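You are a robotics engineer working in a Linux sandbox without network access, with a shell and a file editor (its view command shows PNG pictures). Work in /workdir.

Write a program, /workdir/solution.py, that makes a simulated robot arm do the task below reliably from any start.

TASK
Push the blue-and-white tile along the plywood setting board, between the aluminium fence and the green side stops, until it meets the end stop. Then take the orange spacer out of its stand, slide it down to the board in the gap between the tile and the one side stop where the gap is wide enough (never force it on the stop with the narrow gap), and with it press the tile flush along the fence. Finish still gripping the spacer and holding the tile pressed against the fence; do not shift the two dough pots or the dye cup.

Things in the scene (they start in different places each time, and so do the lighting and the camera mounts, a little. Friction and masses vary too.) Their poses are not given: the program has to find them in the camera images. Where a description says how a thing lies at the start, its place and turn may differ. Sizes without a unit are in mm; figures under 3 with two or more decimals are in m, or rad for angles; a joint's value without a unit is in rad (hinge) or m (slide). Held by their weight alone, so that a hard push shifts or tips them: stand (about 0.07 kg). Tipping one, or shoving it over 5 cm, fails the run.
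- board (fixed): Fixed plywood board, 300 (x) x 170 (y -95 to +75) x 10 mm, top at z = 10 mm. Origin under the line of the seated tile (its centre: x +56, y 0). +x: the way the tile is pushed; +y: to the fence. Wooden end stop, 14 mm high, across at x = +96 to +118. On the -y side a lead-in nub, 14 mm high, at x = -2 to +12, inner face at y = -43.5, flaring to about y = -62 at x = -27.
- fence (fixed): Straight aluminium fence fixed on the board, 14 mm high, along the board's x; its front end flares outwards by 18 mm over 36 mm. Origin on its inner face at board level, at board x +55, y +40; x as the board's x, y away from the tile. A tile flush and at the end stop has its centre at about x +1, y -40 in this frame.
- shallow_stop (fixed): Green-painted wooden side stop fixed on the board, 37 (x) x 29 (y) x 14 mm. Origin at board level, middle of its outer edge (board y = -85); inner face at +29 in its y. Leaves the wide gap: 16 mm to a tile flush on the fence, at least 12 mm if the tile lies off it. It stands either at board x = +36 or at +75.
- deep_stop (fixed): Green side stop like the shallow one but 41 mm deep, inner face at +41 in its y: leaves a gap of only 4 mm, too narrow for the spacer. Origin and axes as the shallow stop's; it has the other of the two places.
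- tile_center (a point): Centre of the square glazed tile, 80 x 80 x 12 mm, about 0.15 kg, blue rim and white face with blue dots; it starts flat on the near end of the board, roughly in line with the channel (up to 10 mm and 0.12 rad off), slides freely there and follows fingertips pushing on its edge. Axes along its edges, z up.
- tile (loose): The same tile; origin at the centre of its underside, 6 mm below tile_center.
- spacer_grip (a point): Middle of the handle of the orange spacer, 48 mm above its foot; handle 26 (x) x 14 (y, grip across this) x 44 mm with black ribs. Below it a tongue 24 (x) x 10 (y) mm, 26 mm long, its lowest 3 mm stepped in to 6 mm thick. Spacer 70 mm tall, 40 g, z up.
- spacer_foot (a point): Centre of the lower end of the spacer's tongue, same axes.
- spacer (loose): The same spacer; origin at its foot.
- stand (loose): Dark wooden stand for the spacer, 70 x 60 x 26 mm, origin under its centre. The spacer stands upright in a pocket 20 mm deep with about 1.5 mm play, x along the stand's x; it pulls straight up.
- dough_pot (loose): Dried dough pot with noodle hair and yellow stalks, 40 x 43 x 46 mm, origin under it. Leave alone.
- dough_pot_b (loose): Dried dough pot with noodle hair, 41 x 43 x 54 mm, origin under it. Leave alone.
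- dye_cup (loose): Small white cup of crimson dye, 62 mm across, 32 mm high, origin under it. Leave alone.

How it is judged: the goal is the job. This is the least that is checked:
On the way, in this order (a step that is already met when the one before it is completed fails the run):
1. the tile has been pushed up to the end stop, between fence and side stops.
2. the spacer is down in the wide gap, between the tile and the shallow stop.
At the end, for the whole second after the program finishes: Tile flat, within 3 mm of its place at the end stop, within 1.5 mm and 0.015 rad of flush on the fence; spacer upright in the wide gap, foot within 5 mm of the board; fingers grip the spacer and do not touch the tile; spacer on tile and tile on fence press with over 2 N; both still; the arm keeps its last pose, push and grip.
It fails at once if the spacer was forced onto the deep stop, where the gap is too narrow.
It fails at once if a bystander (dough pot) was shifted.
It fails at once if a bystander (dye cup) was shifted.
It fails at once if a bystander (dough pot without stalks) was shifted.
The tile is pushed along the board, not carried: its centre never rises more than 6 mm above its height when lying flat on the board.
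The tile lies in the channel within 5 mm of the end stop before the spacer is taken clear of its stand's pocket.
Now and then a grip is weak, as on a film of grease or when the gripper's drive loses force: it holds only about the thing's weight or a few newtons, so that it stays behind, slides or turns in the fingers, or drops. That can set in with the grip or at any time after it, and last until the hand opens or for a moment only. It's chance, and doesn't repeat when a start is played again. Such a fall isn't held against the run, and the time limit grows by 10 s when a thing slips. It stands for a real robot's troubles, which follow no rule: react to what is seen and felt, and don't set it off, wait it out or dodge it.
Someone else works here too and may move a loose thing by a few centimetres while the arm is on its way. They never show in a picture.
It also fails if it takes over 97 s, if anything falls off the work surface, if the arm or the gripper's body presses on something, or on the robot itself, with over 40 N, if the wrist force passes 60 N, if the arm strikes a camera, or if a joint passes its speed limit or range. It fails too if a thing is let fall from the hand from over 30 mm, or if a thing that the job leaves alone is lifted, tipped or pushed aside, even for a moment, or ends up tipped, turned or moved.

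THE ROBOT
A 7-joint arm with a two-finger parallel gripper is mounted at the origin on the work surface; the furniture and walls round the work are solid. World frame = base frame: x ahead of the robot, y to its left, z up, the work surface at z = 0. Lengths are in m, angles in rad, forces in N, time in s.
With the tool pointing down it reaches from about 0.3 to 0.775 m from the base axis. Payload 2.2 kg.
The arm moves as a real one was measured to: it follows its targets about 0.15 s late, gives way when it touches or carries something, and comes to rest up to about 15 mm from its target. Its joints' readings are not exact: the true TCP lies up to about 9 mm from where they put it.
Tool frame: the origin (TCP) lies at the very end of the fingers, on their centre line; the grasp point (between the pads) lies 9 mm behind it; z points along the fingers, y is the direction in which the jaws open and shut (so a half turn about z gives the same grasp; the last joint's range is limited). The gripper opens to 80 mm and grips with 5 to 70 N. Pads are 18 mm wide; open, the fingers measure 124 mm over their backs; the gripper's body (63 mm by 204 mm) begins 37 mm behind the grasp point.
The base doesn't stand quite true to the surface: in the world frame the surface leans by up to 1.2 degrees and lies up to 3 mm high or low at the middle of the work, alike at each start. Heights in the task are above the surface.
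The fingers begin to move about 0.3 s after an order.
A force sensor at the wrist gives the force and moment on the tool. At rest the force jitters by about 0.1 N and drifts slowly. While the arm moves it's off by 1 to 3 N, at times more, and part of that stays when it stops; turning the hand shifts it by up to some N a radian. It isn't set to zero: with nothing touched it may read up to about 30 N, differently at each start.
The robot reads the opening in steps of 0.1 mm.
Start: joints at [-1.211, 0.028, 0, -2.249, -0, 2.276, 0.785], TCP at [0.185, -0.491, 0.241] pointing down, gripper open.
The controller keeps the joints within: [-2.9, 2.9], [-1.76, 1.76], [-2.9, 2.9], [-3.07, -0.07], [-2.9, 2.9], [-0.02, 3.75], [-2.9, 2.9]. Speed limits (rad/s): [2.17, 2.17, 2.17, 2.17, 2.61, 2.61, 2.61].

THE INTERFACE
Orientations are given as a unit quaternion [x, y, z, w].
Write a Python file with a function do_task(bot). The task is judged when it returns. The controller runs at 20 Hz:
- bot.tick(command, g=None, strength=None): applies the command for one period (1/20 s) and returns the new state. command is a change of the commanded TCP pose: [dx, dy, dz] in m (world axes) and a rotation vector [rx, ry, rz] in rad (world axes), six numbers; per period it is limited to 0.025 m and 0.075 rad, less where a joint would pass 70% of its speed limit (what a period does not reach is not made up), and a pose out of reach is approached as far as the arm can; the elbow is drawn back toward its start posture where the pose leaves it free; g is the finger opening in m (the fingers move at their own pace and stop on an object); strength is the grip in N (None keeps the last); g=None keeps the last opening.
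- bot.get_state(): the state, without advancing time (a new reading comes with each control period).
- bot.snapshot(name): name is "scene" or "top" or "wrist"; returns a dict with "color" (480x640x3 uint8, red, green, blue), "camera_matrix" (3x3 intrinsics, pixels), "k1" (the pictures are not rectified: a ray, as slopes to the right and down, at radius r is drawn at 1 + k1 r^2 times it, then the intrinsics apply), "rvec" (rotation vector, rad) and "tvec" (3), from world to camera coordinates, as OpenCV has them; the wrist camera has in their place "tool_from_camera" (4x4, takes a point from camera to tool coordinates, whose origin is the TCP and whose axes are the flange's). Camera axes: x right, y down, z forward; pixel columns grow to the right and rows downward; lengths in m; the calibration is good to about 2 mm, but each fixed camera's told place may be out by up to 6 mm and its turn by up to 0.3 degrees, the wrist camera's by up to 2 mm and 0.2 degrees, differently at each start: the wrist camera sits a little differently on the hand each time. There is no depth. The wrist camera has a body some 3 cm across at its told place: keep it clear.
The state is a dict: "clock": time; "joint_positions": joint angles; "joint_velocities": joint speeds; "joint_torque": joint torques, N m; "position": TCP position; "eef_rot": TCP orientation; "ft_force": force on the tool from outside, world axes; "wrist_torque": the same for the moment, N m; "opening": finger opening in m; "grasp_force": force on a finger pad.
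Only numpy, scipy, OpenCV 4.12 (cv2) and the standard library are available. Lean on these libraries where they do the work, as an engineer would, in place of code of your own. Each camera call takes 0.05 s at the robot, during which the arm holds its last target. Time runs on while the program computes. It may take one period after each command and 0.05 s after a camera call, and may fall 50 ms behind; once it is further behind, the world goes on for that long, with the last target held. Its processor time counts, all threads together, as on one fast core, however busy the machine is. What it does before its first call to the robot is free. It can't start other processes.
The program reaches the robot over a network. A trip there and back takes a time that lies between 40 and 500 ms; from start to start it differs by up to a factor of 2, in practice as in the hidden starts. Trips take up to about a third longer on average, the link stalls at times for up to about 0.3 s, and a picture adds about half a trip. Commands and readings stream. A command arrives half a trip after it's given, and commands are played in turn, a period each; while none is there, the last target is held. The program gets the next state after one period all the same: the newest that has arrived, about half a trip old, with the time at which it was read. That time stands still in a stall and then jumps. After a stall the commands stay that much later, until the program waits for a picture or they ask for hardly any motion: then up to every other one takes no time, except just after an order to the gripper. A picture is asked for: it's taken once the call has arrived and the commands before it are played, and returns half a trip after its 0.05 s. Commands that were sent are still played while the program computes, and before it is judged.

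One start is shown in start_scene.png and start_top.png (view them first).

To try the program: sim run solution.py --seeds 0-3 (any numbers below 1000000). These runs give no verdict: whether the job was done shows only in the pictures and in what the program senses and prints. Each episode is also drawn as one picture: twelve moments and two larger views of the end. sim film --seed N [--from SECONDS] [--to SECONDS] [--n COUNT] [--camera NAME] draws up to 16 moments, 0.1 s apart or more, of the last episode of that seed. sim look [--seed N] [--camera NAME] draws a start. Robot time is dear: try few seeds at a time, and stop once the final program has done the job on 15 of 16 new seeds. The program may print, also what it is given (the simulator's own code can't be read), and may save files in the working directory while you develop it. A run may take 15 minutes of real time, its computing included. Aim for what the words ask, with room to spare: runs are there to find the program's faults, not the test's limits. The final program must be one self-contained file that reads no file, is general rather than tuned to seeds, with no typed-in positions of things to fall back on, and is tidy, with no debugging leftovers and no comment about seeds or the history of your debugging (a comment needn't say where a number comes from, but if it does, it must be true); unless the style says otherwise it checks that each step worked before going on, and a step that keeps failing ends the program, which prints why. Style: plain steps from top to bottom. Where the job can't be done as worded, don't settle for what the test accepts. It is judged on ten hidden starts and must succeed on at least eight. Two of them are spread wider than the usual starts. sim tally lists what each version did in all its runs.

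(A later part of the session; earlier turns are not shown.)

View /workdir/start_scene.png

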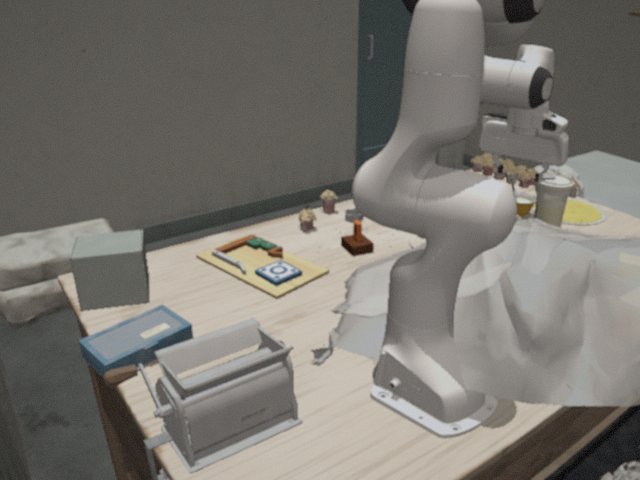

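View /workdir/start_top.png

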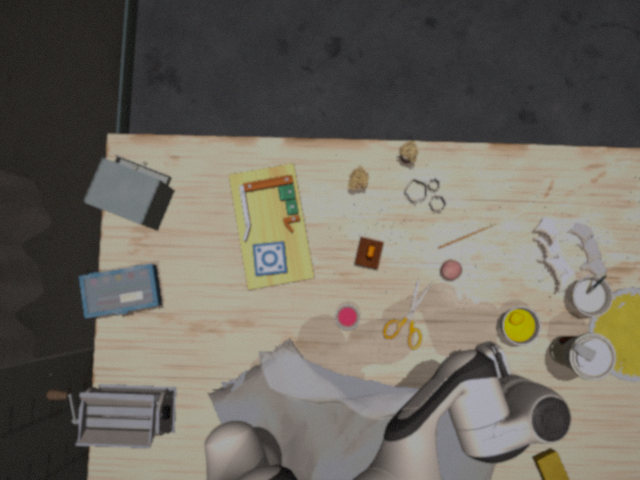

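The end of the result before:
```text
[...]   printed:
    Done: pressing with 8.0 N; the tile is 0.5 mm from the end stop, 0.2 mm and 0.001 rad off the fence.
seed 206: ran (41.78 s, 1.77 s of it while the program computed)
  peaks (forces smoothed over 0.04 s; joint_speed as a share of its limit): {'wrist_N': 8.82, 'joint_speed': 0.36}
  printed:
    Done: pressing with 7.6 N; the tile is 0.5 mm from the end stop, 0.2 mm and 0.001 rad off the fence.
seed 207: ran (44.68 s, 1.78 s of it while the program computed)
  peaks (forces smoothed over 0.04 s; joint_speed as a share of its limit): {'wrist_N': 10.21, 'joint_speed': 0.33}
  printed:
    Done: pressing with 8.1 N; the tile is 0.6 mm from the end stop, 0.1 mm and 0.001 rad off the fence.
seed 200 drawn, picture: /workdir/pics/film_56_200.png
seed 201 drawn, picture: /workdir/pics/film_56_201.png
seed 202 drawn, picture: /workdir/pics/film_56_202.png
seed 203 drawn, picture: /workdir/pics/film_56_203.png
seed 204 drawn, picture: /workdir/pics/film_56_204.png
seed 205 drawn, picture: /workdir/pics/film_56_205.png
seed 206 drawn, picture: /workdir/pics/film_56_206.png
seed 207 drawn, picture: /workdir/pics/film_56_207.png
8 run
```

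```bash
cd /workdir && sim run solution.py --seeds 208-215
```

View /workdir/pics/film_56_200.png

```text
seed 208: ran (43.52 s, 1.76 s of it while the program computed)
  peaks (forces smoothed over 0.04 s; joint_speed as a share of its limit): {'wrist_N': 9.86, 'joint_speed': 0.38}
  printed:
    Done: pressing with 8.2 N; the tile is 0.5 mm from the end stop, 0.3 mm and 0.001 rad off the fence.
seed 209: ran (50.27 s, 1.75 s of it while the program computed)
  peaks (forces smoothed over 0.04 s; joint_speed as a share of its limit): {'wrist_N': 11.49, 'joint_speed': 0.48}
  printed:
    The grip on the spacer is weak or has slipped: gripping again.
    Done: pressing with 8.0 N; the tile is 0.4 mm from the end stop, 0.4 mm and 0.001 rad off the fence.
seed 210: ran (42.18 s, 1.67 s of it while the program computed)
  peaks (forces smoothed over 0.04 s; joint_speed as a share of its limit): {'wrist_N': 9.27, 'joint_speed': 0.3}
  printed:
    Done: pressing with 7.5 N; the tile is 0.3 mm from the end stop, 0.4 mm and 0.000 rad off the fence.
seed 211: ran (48.7 s, 1.89 s of it while the program computed)
  peaks (forces smoothed over 0.04 s; joint_speed as a share of its limit): {'wrist_N': 10.56, 'joint_speed': 0.3}
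  printed:
    Done: pressing with 7.7 N; the tile is 0.5 mm from the end stop, 0.2 mm and 0.000 rad off the fence.
seed 212: ran (44.06 s, 1.71 s of it while the program computed)
  peaks (forces smoothed over 0.04 s; joint_speed as a share of its limit): {'wrist_N': 10.0, 'joint_speed': 0.29}
  printed:
    Done: pressing with 7.9 N; the tile is 0.3 mm from the end stop, 0.4 mm and 0.001 rad off the fence.
seed 213: ran (43.65 s, 1.82 s of it while the program computed)
  peaks (forces smoothed over 0.04 s; joint_speed as a share of its limit): {'wrist_N': 10.5, 'joint_speed': 0.43}
  printed:
    Done: pressing with 7.9 N; the tile is 0.7 mm from the end stop, 0.1 mm and 0.001 rad off the fence.
seed 214: ran (47.87 s, 1.94 s of it while the program computed)
  peaks (forces smoothed over 0.04 s; joint_speed as a share of its limit): {'wrist_N': 11.33, 'joint_speed': 0.27}
  printed:
    Done: pressing with 8.2 N; the tile is 0.5 mm from the end stop, 0.2 mm and 0.001 rad off the fence.
seed 215: ran (49.28 s, 1.84 s of it while the program computed)
  peaks (forces smoothed over 0.04 s; joint_speed as a share of its limit): {'wrist_N': 12.18, 'joint_speed': 0.34}
  printed:
    Done: pressing with 7.8 N; the tile is 0.4 mm from the end stop, 0.4 mm and 0.001 rad off the fence.
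seed 208 drawn, picture: /workdir/pics/film_64_208.png
seed 209 drawn, picture: /workdir/pics/film_64_209.png
seed 210 drawn, picture: /workdir/pics/film_64_210.png
seed 211 drawn, picture: /workdir/pics/film_64_211.png
seed 212 drawn, picture: /workdir/pics/film_64_212.png
seed 213 drawn, picture: /workdir/pics/film_64_213.png
seed 214 drawn, picture: /workdir/pics/film_64_214.png
seed 215 drawn, picture: /workdir/pics/film_64_215.png
8 run
```

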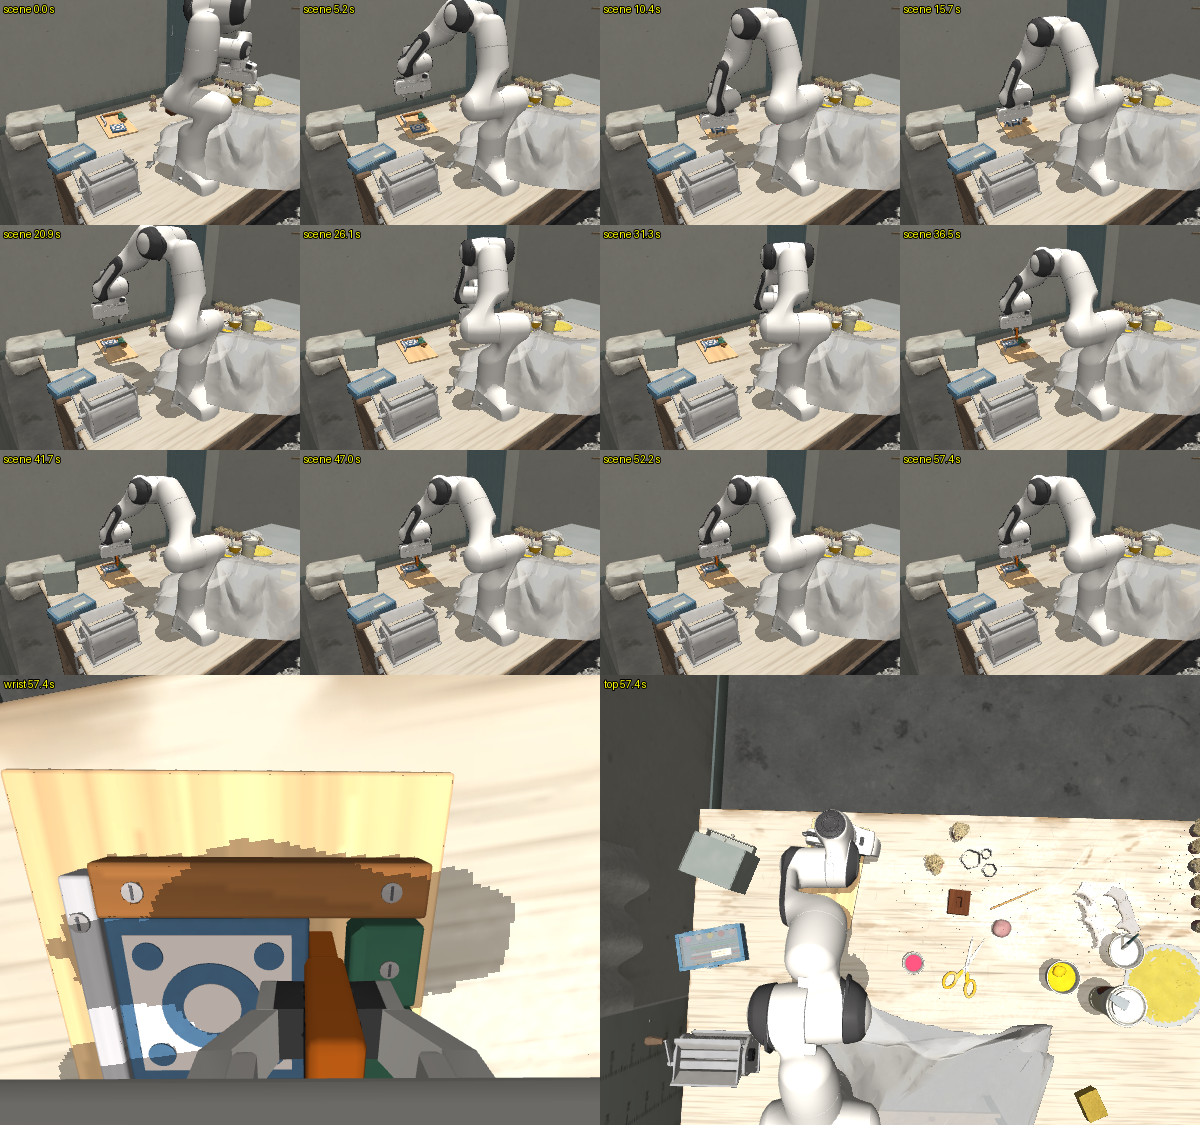

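```bash
cd /workdir && python3 - <<'E'
import cv2,numpy as np,glob
W=[];T=[]
for s in range(200,216):
    im=cv2.imread(glob.glob('pics/film_*_%d.png'%s)[-1])
    for L,c in ((W,im[675:,:600]),(T,im[675:,600:])):
        c=cv2.resize(c,(440,330),interpolation=cv2.INTER_AREA);cv2.putText(c,str(s),(380,20),0,.6,(0,0,255),2);L.append(c)
for L,n in((W,'ends_w.png'),(T,'ends_t.png')): cv2.imwrite(n,np.vstack([np.hstack(L[i:i+4]) for i in range(0,16,4)]))
E
sim tally | tail -30; wc solution.py; awk 'length>100' solution.py; grep -n -i -E "seed|debug|open\(|pickle" solution.py; python3 -m pyflakes solution.py 2>&1 | head
```

View /workdir/ends_w.png

View /workdir/ends_t.png

```text
versions 1-1: 1 runs
version 2, p1.py: 1 runs, on seeds 0; peak wrist force 16 N, highest fall 0 mm, largest shift of a thing to be left alone 0 mm
version 3, dev.py: 1 runs, on seeds 1; peak wrist force 14 N, highest fall 0 mm, largest shift of a thing to be left alone 0 mm
version 4, dev.py: 1 runs, on seeds 1; peak wrist force 8 N, highest fall 0 mm, largest shift of a thing to be left alone 0 mm
version 5, dev.py: 4 runs, on seeds 4-7; peak wrist force 13 N, highest fall 0 mm, largest shift of a thing to be left alone 1 mm
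version 6, devdrop.py: 2 runs, on seeds 3-4; peak wrist force 12 N, highest fall 38 mm, largest shift of a thing to be left alone 0 mm
version 7, devdrop.py: 4 runs, on seeds 8-11; peak wrist force 25 N, highest fall 44 mm, largest shift of a thing to be left alone 1 mm
version 8, devdrop.py: 4 runs, on seeds 9-12; peak wrist force 14 N, highest fall 52 mm, largest shift of a thing to be left alone 1 mm
version 9, dev.py: 8 runs, on seeds 20-27; peak wrist force 11 N, highest fall 0 mm, largest shift of a thing to be left alone 1 mm
version 10, devmove.py: 2 runs, on seeds 26-27; peak wrist force 9 N, highest fall 0 mm, largest shift of a thing to be left alone 1 mm
version 11, solution.py: 16 runs, on seeds 100-115; peak wrist force 11 N, highest fall 0 mm, largest shift of a thing to be left alone 2 mm
version 12, dev.py: 3 runs, on seeds 108-110; peak wrist force 10 N, highest fall 0 mm, largest shift of a thing to be left alone 2 mm
version 13, solution.py as it stands: 17 runs, on seeds 110,200-215; peak wrist force 12 N, highest fall 0 mm, largest shift of a thing to be left alone 1 mm
 1002  5375 44448 solution.py
```

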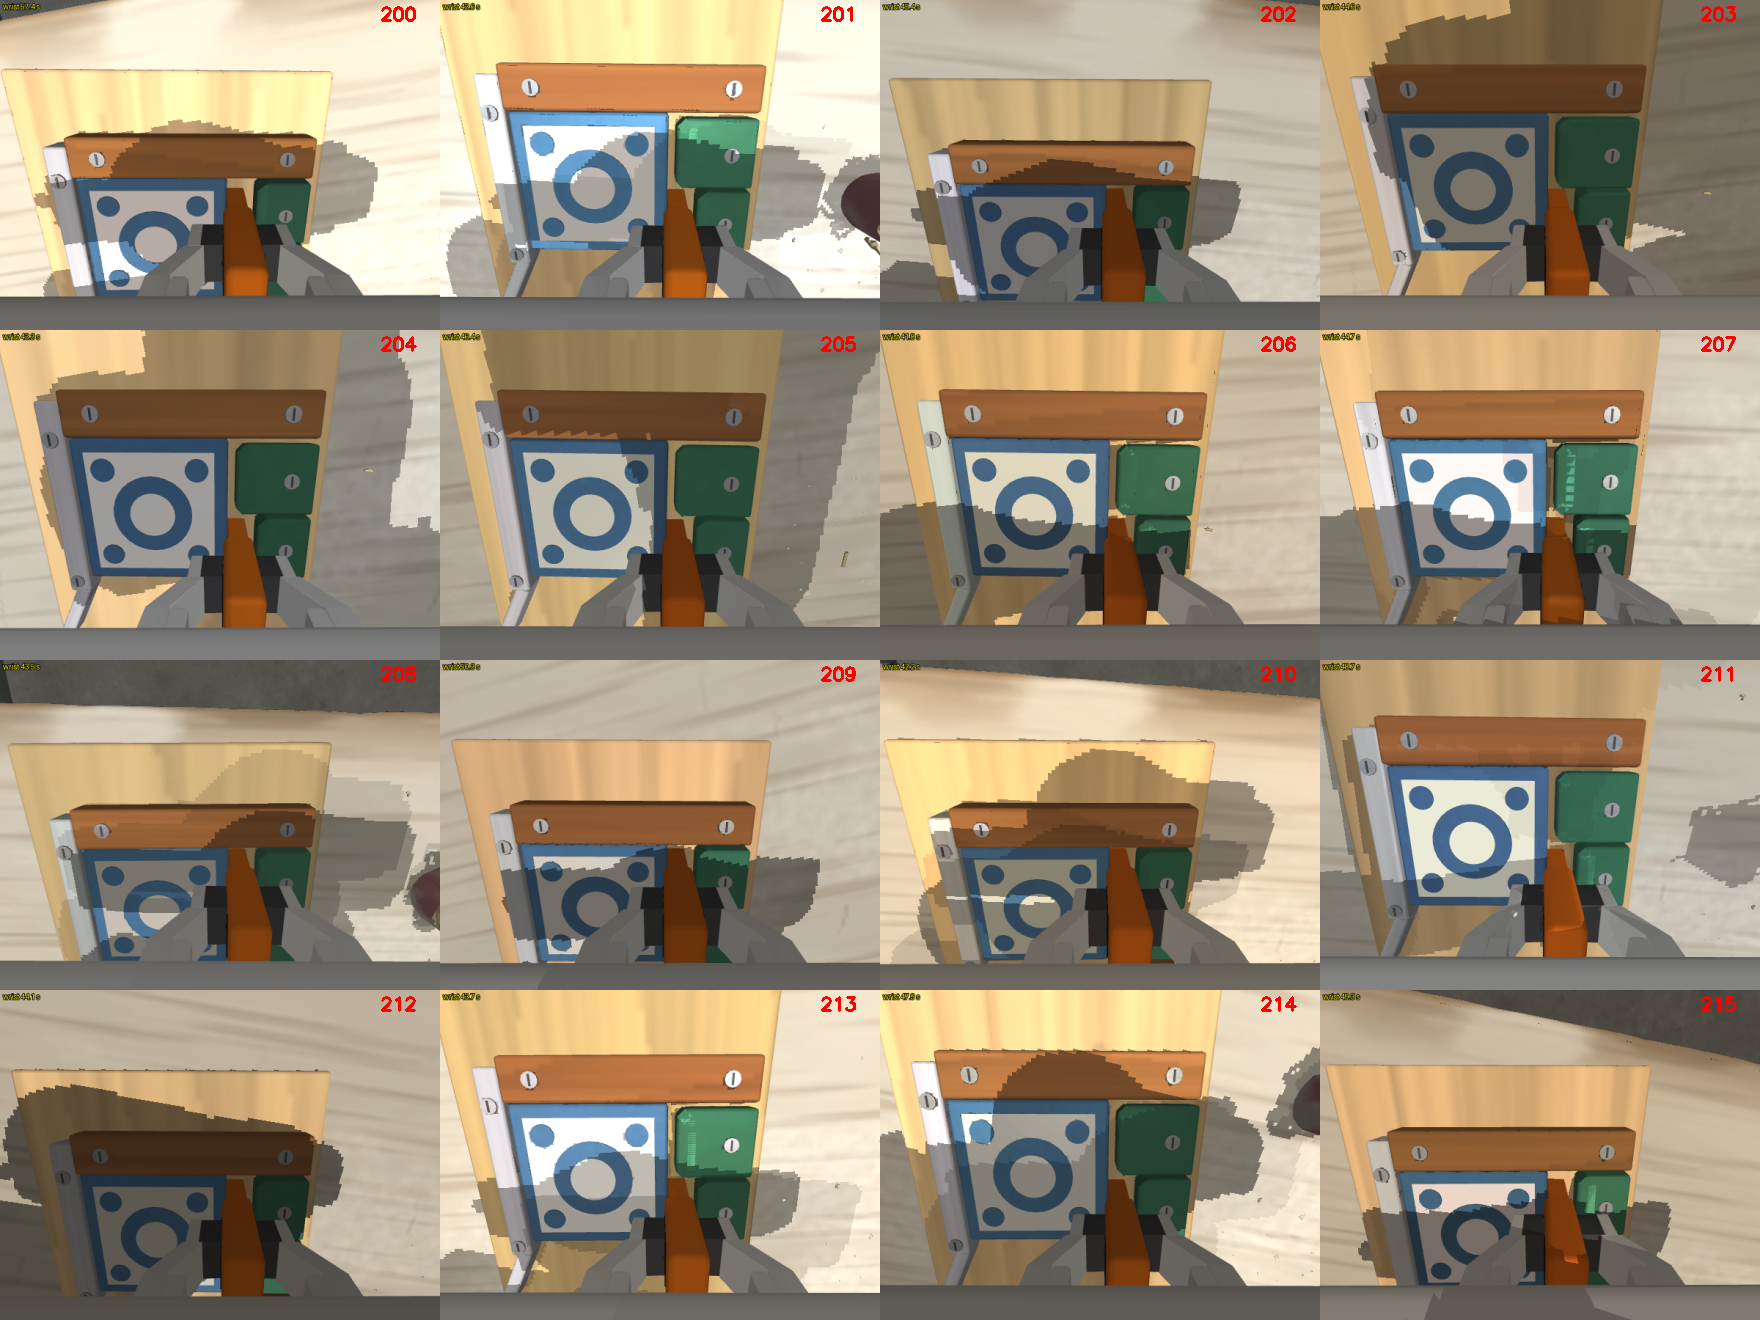

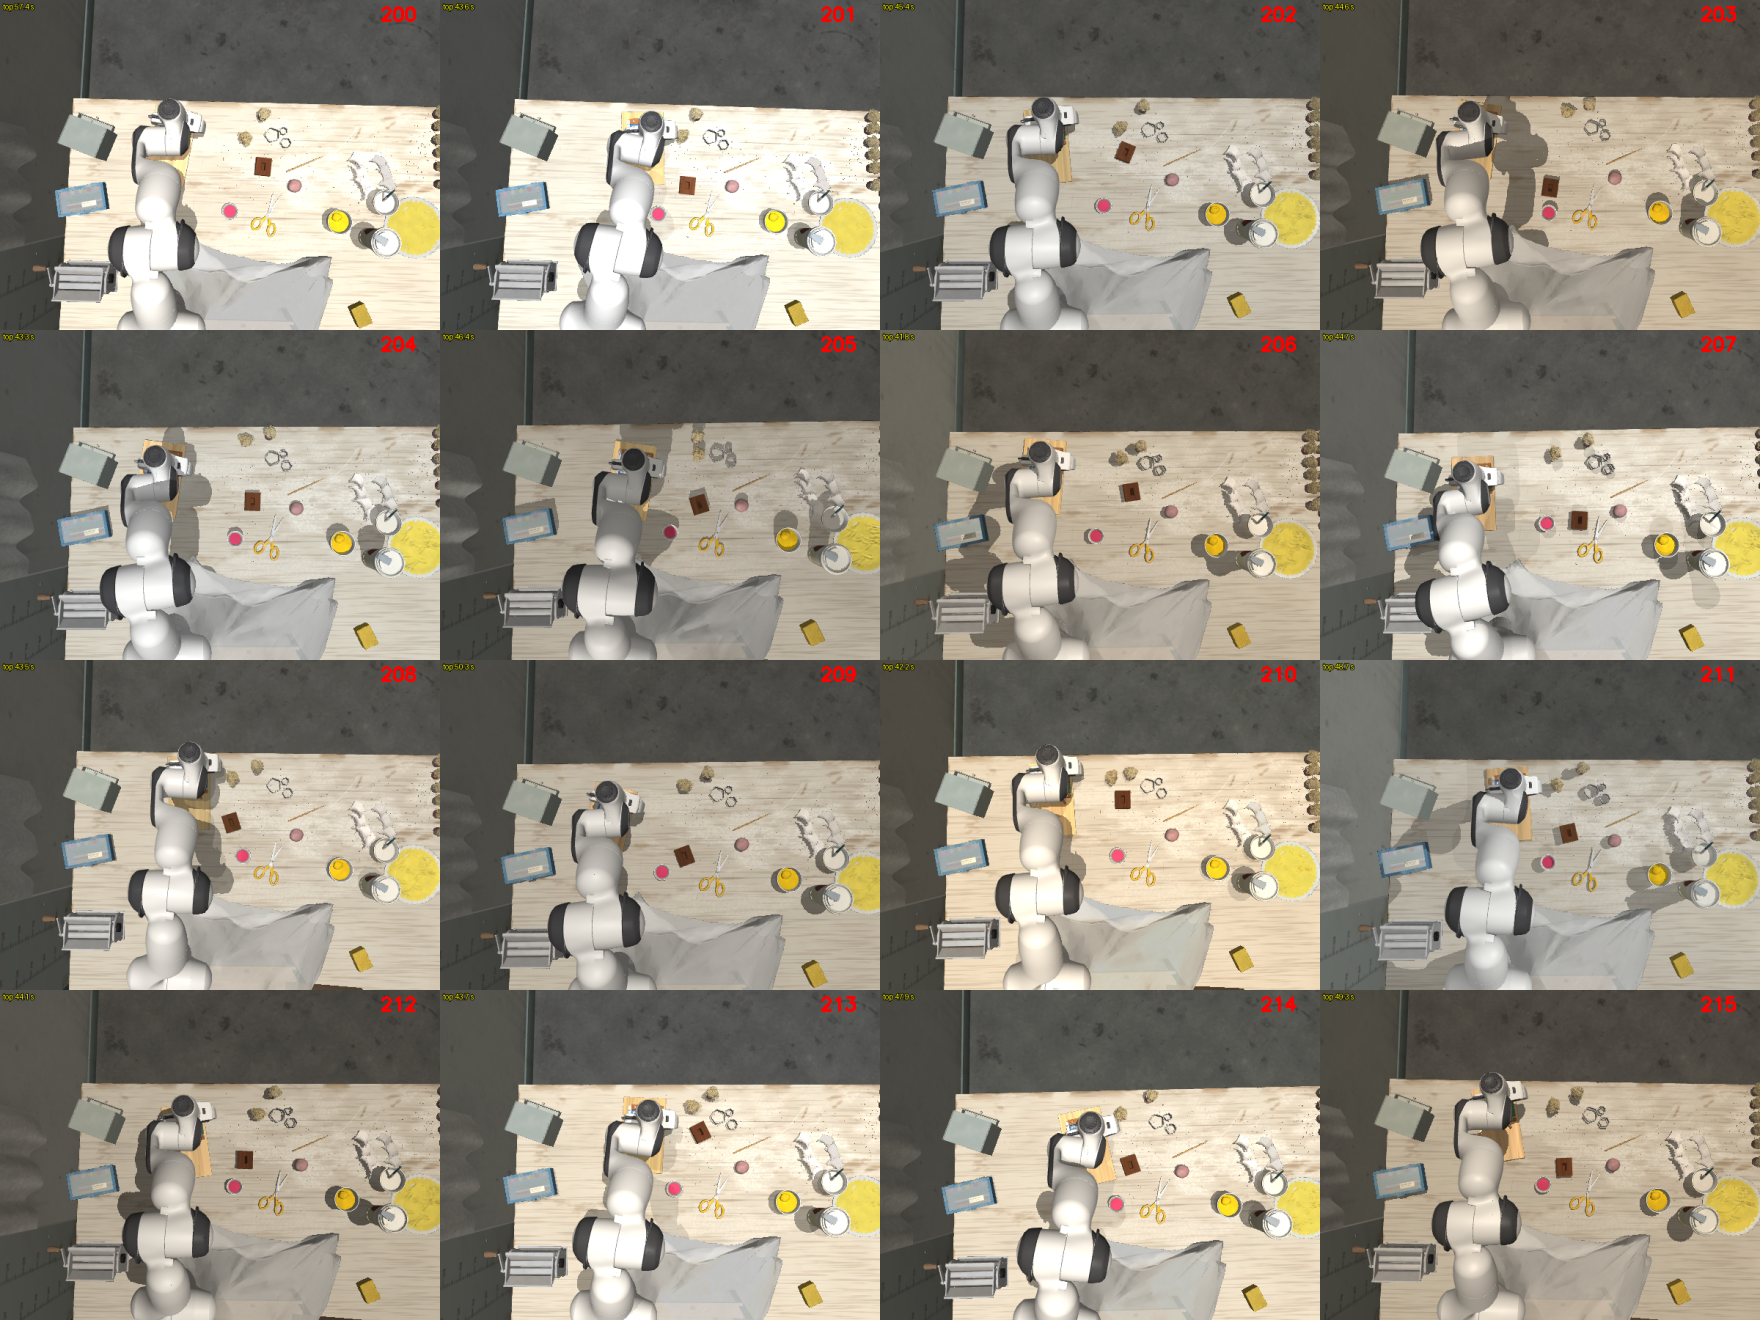

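```bash
cd /workdir && for s in $(seq 200 215); do sim film --seed $s --n 2 --camera top; done 2>&1 | tee films.txt | tail -4; python3 -c "
import re,cv2
f=re.findall(r'/workdir\S+png',open('films.txt').read());print(len(f),cv2.imread(f[0]).shape)"
```

```text
picture: /workdir/pics/part_13_212.png
picture: /workdir/pics/part_14_213.png
picture: /workdir/pics/part_15_214.png
picture: /workdir/pics/part_16_215.png
16 (450, 1200, 3)
```

```bash
cd /workdir && python3 - <<'E'
import re,cv2,numpy as np
f=re.findall(r'/workdir\S+png',open('films.txt').read());L=[]
for p in f:
    im=cv2.imread(p);a,b=im[:,:600],im[:,600:]
    c=np.s_[120:320,260:410]
    d=(cv2.absdiff(a,b).astype(int)*8).clip(0,255).astype('u1')
    t=cv2.resize(np.hstack([b[c],d[c]]),None,fx=1.5,fy=1.5);cv2.putText(t,p[-7:-4],(5,18),0,.6,(0,0,255),2);L.append(t)
cv2.imwrite('diff.png',np.vstack([np.hstack(L[i:i+4]) for i in range(0,16,4)]))
E
```

View /workdir/diff.png

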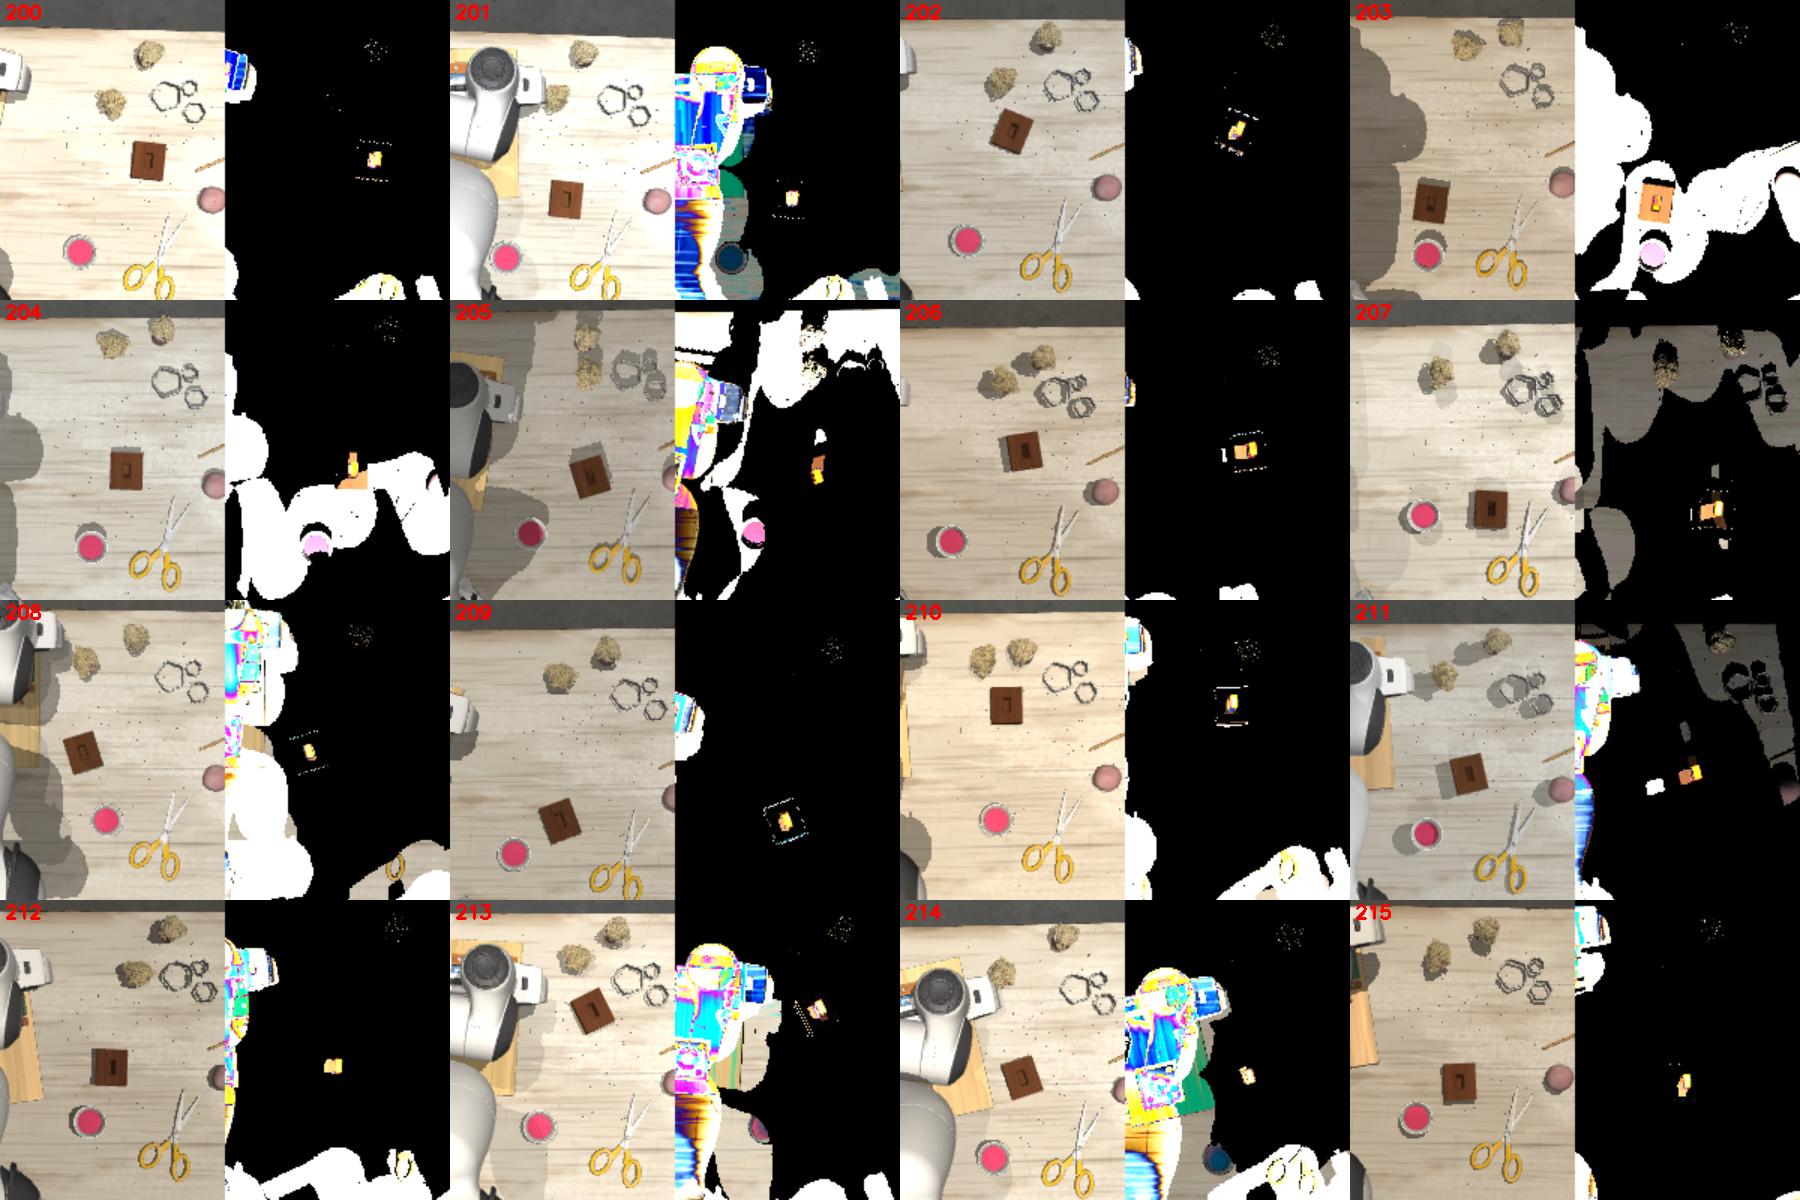

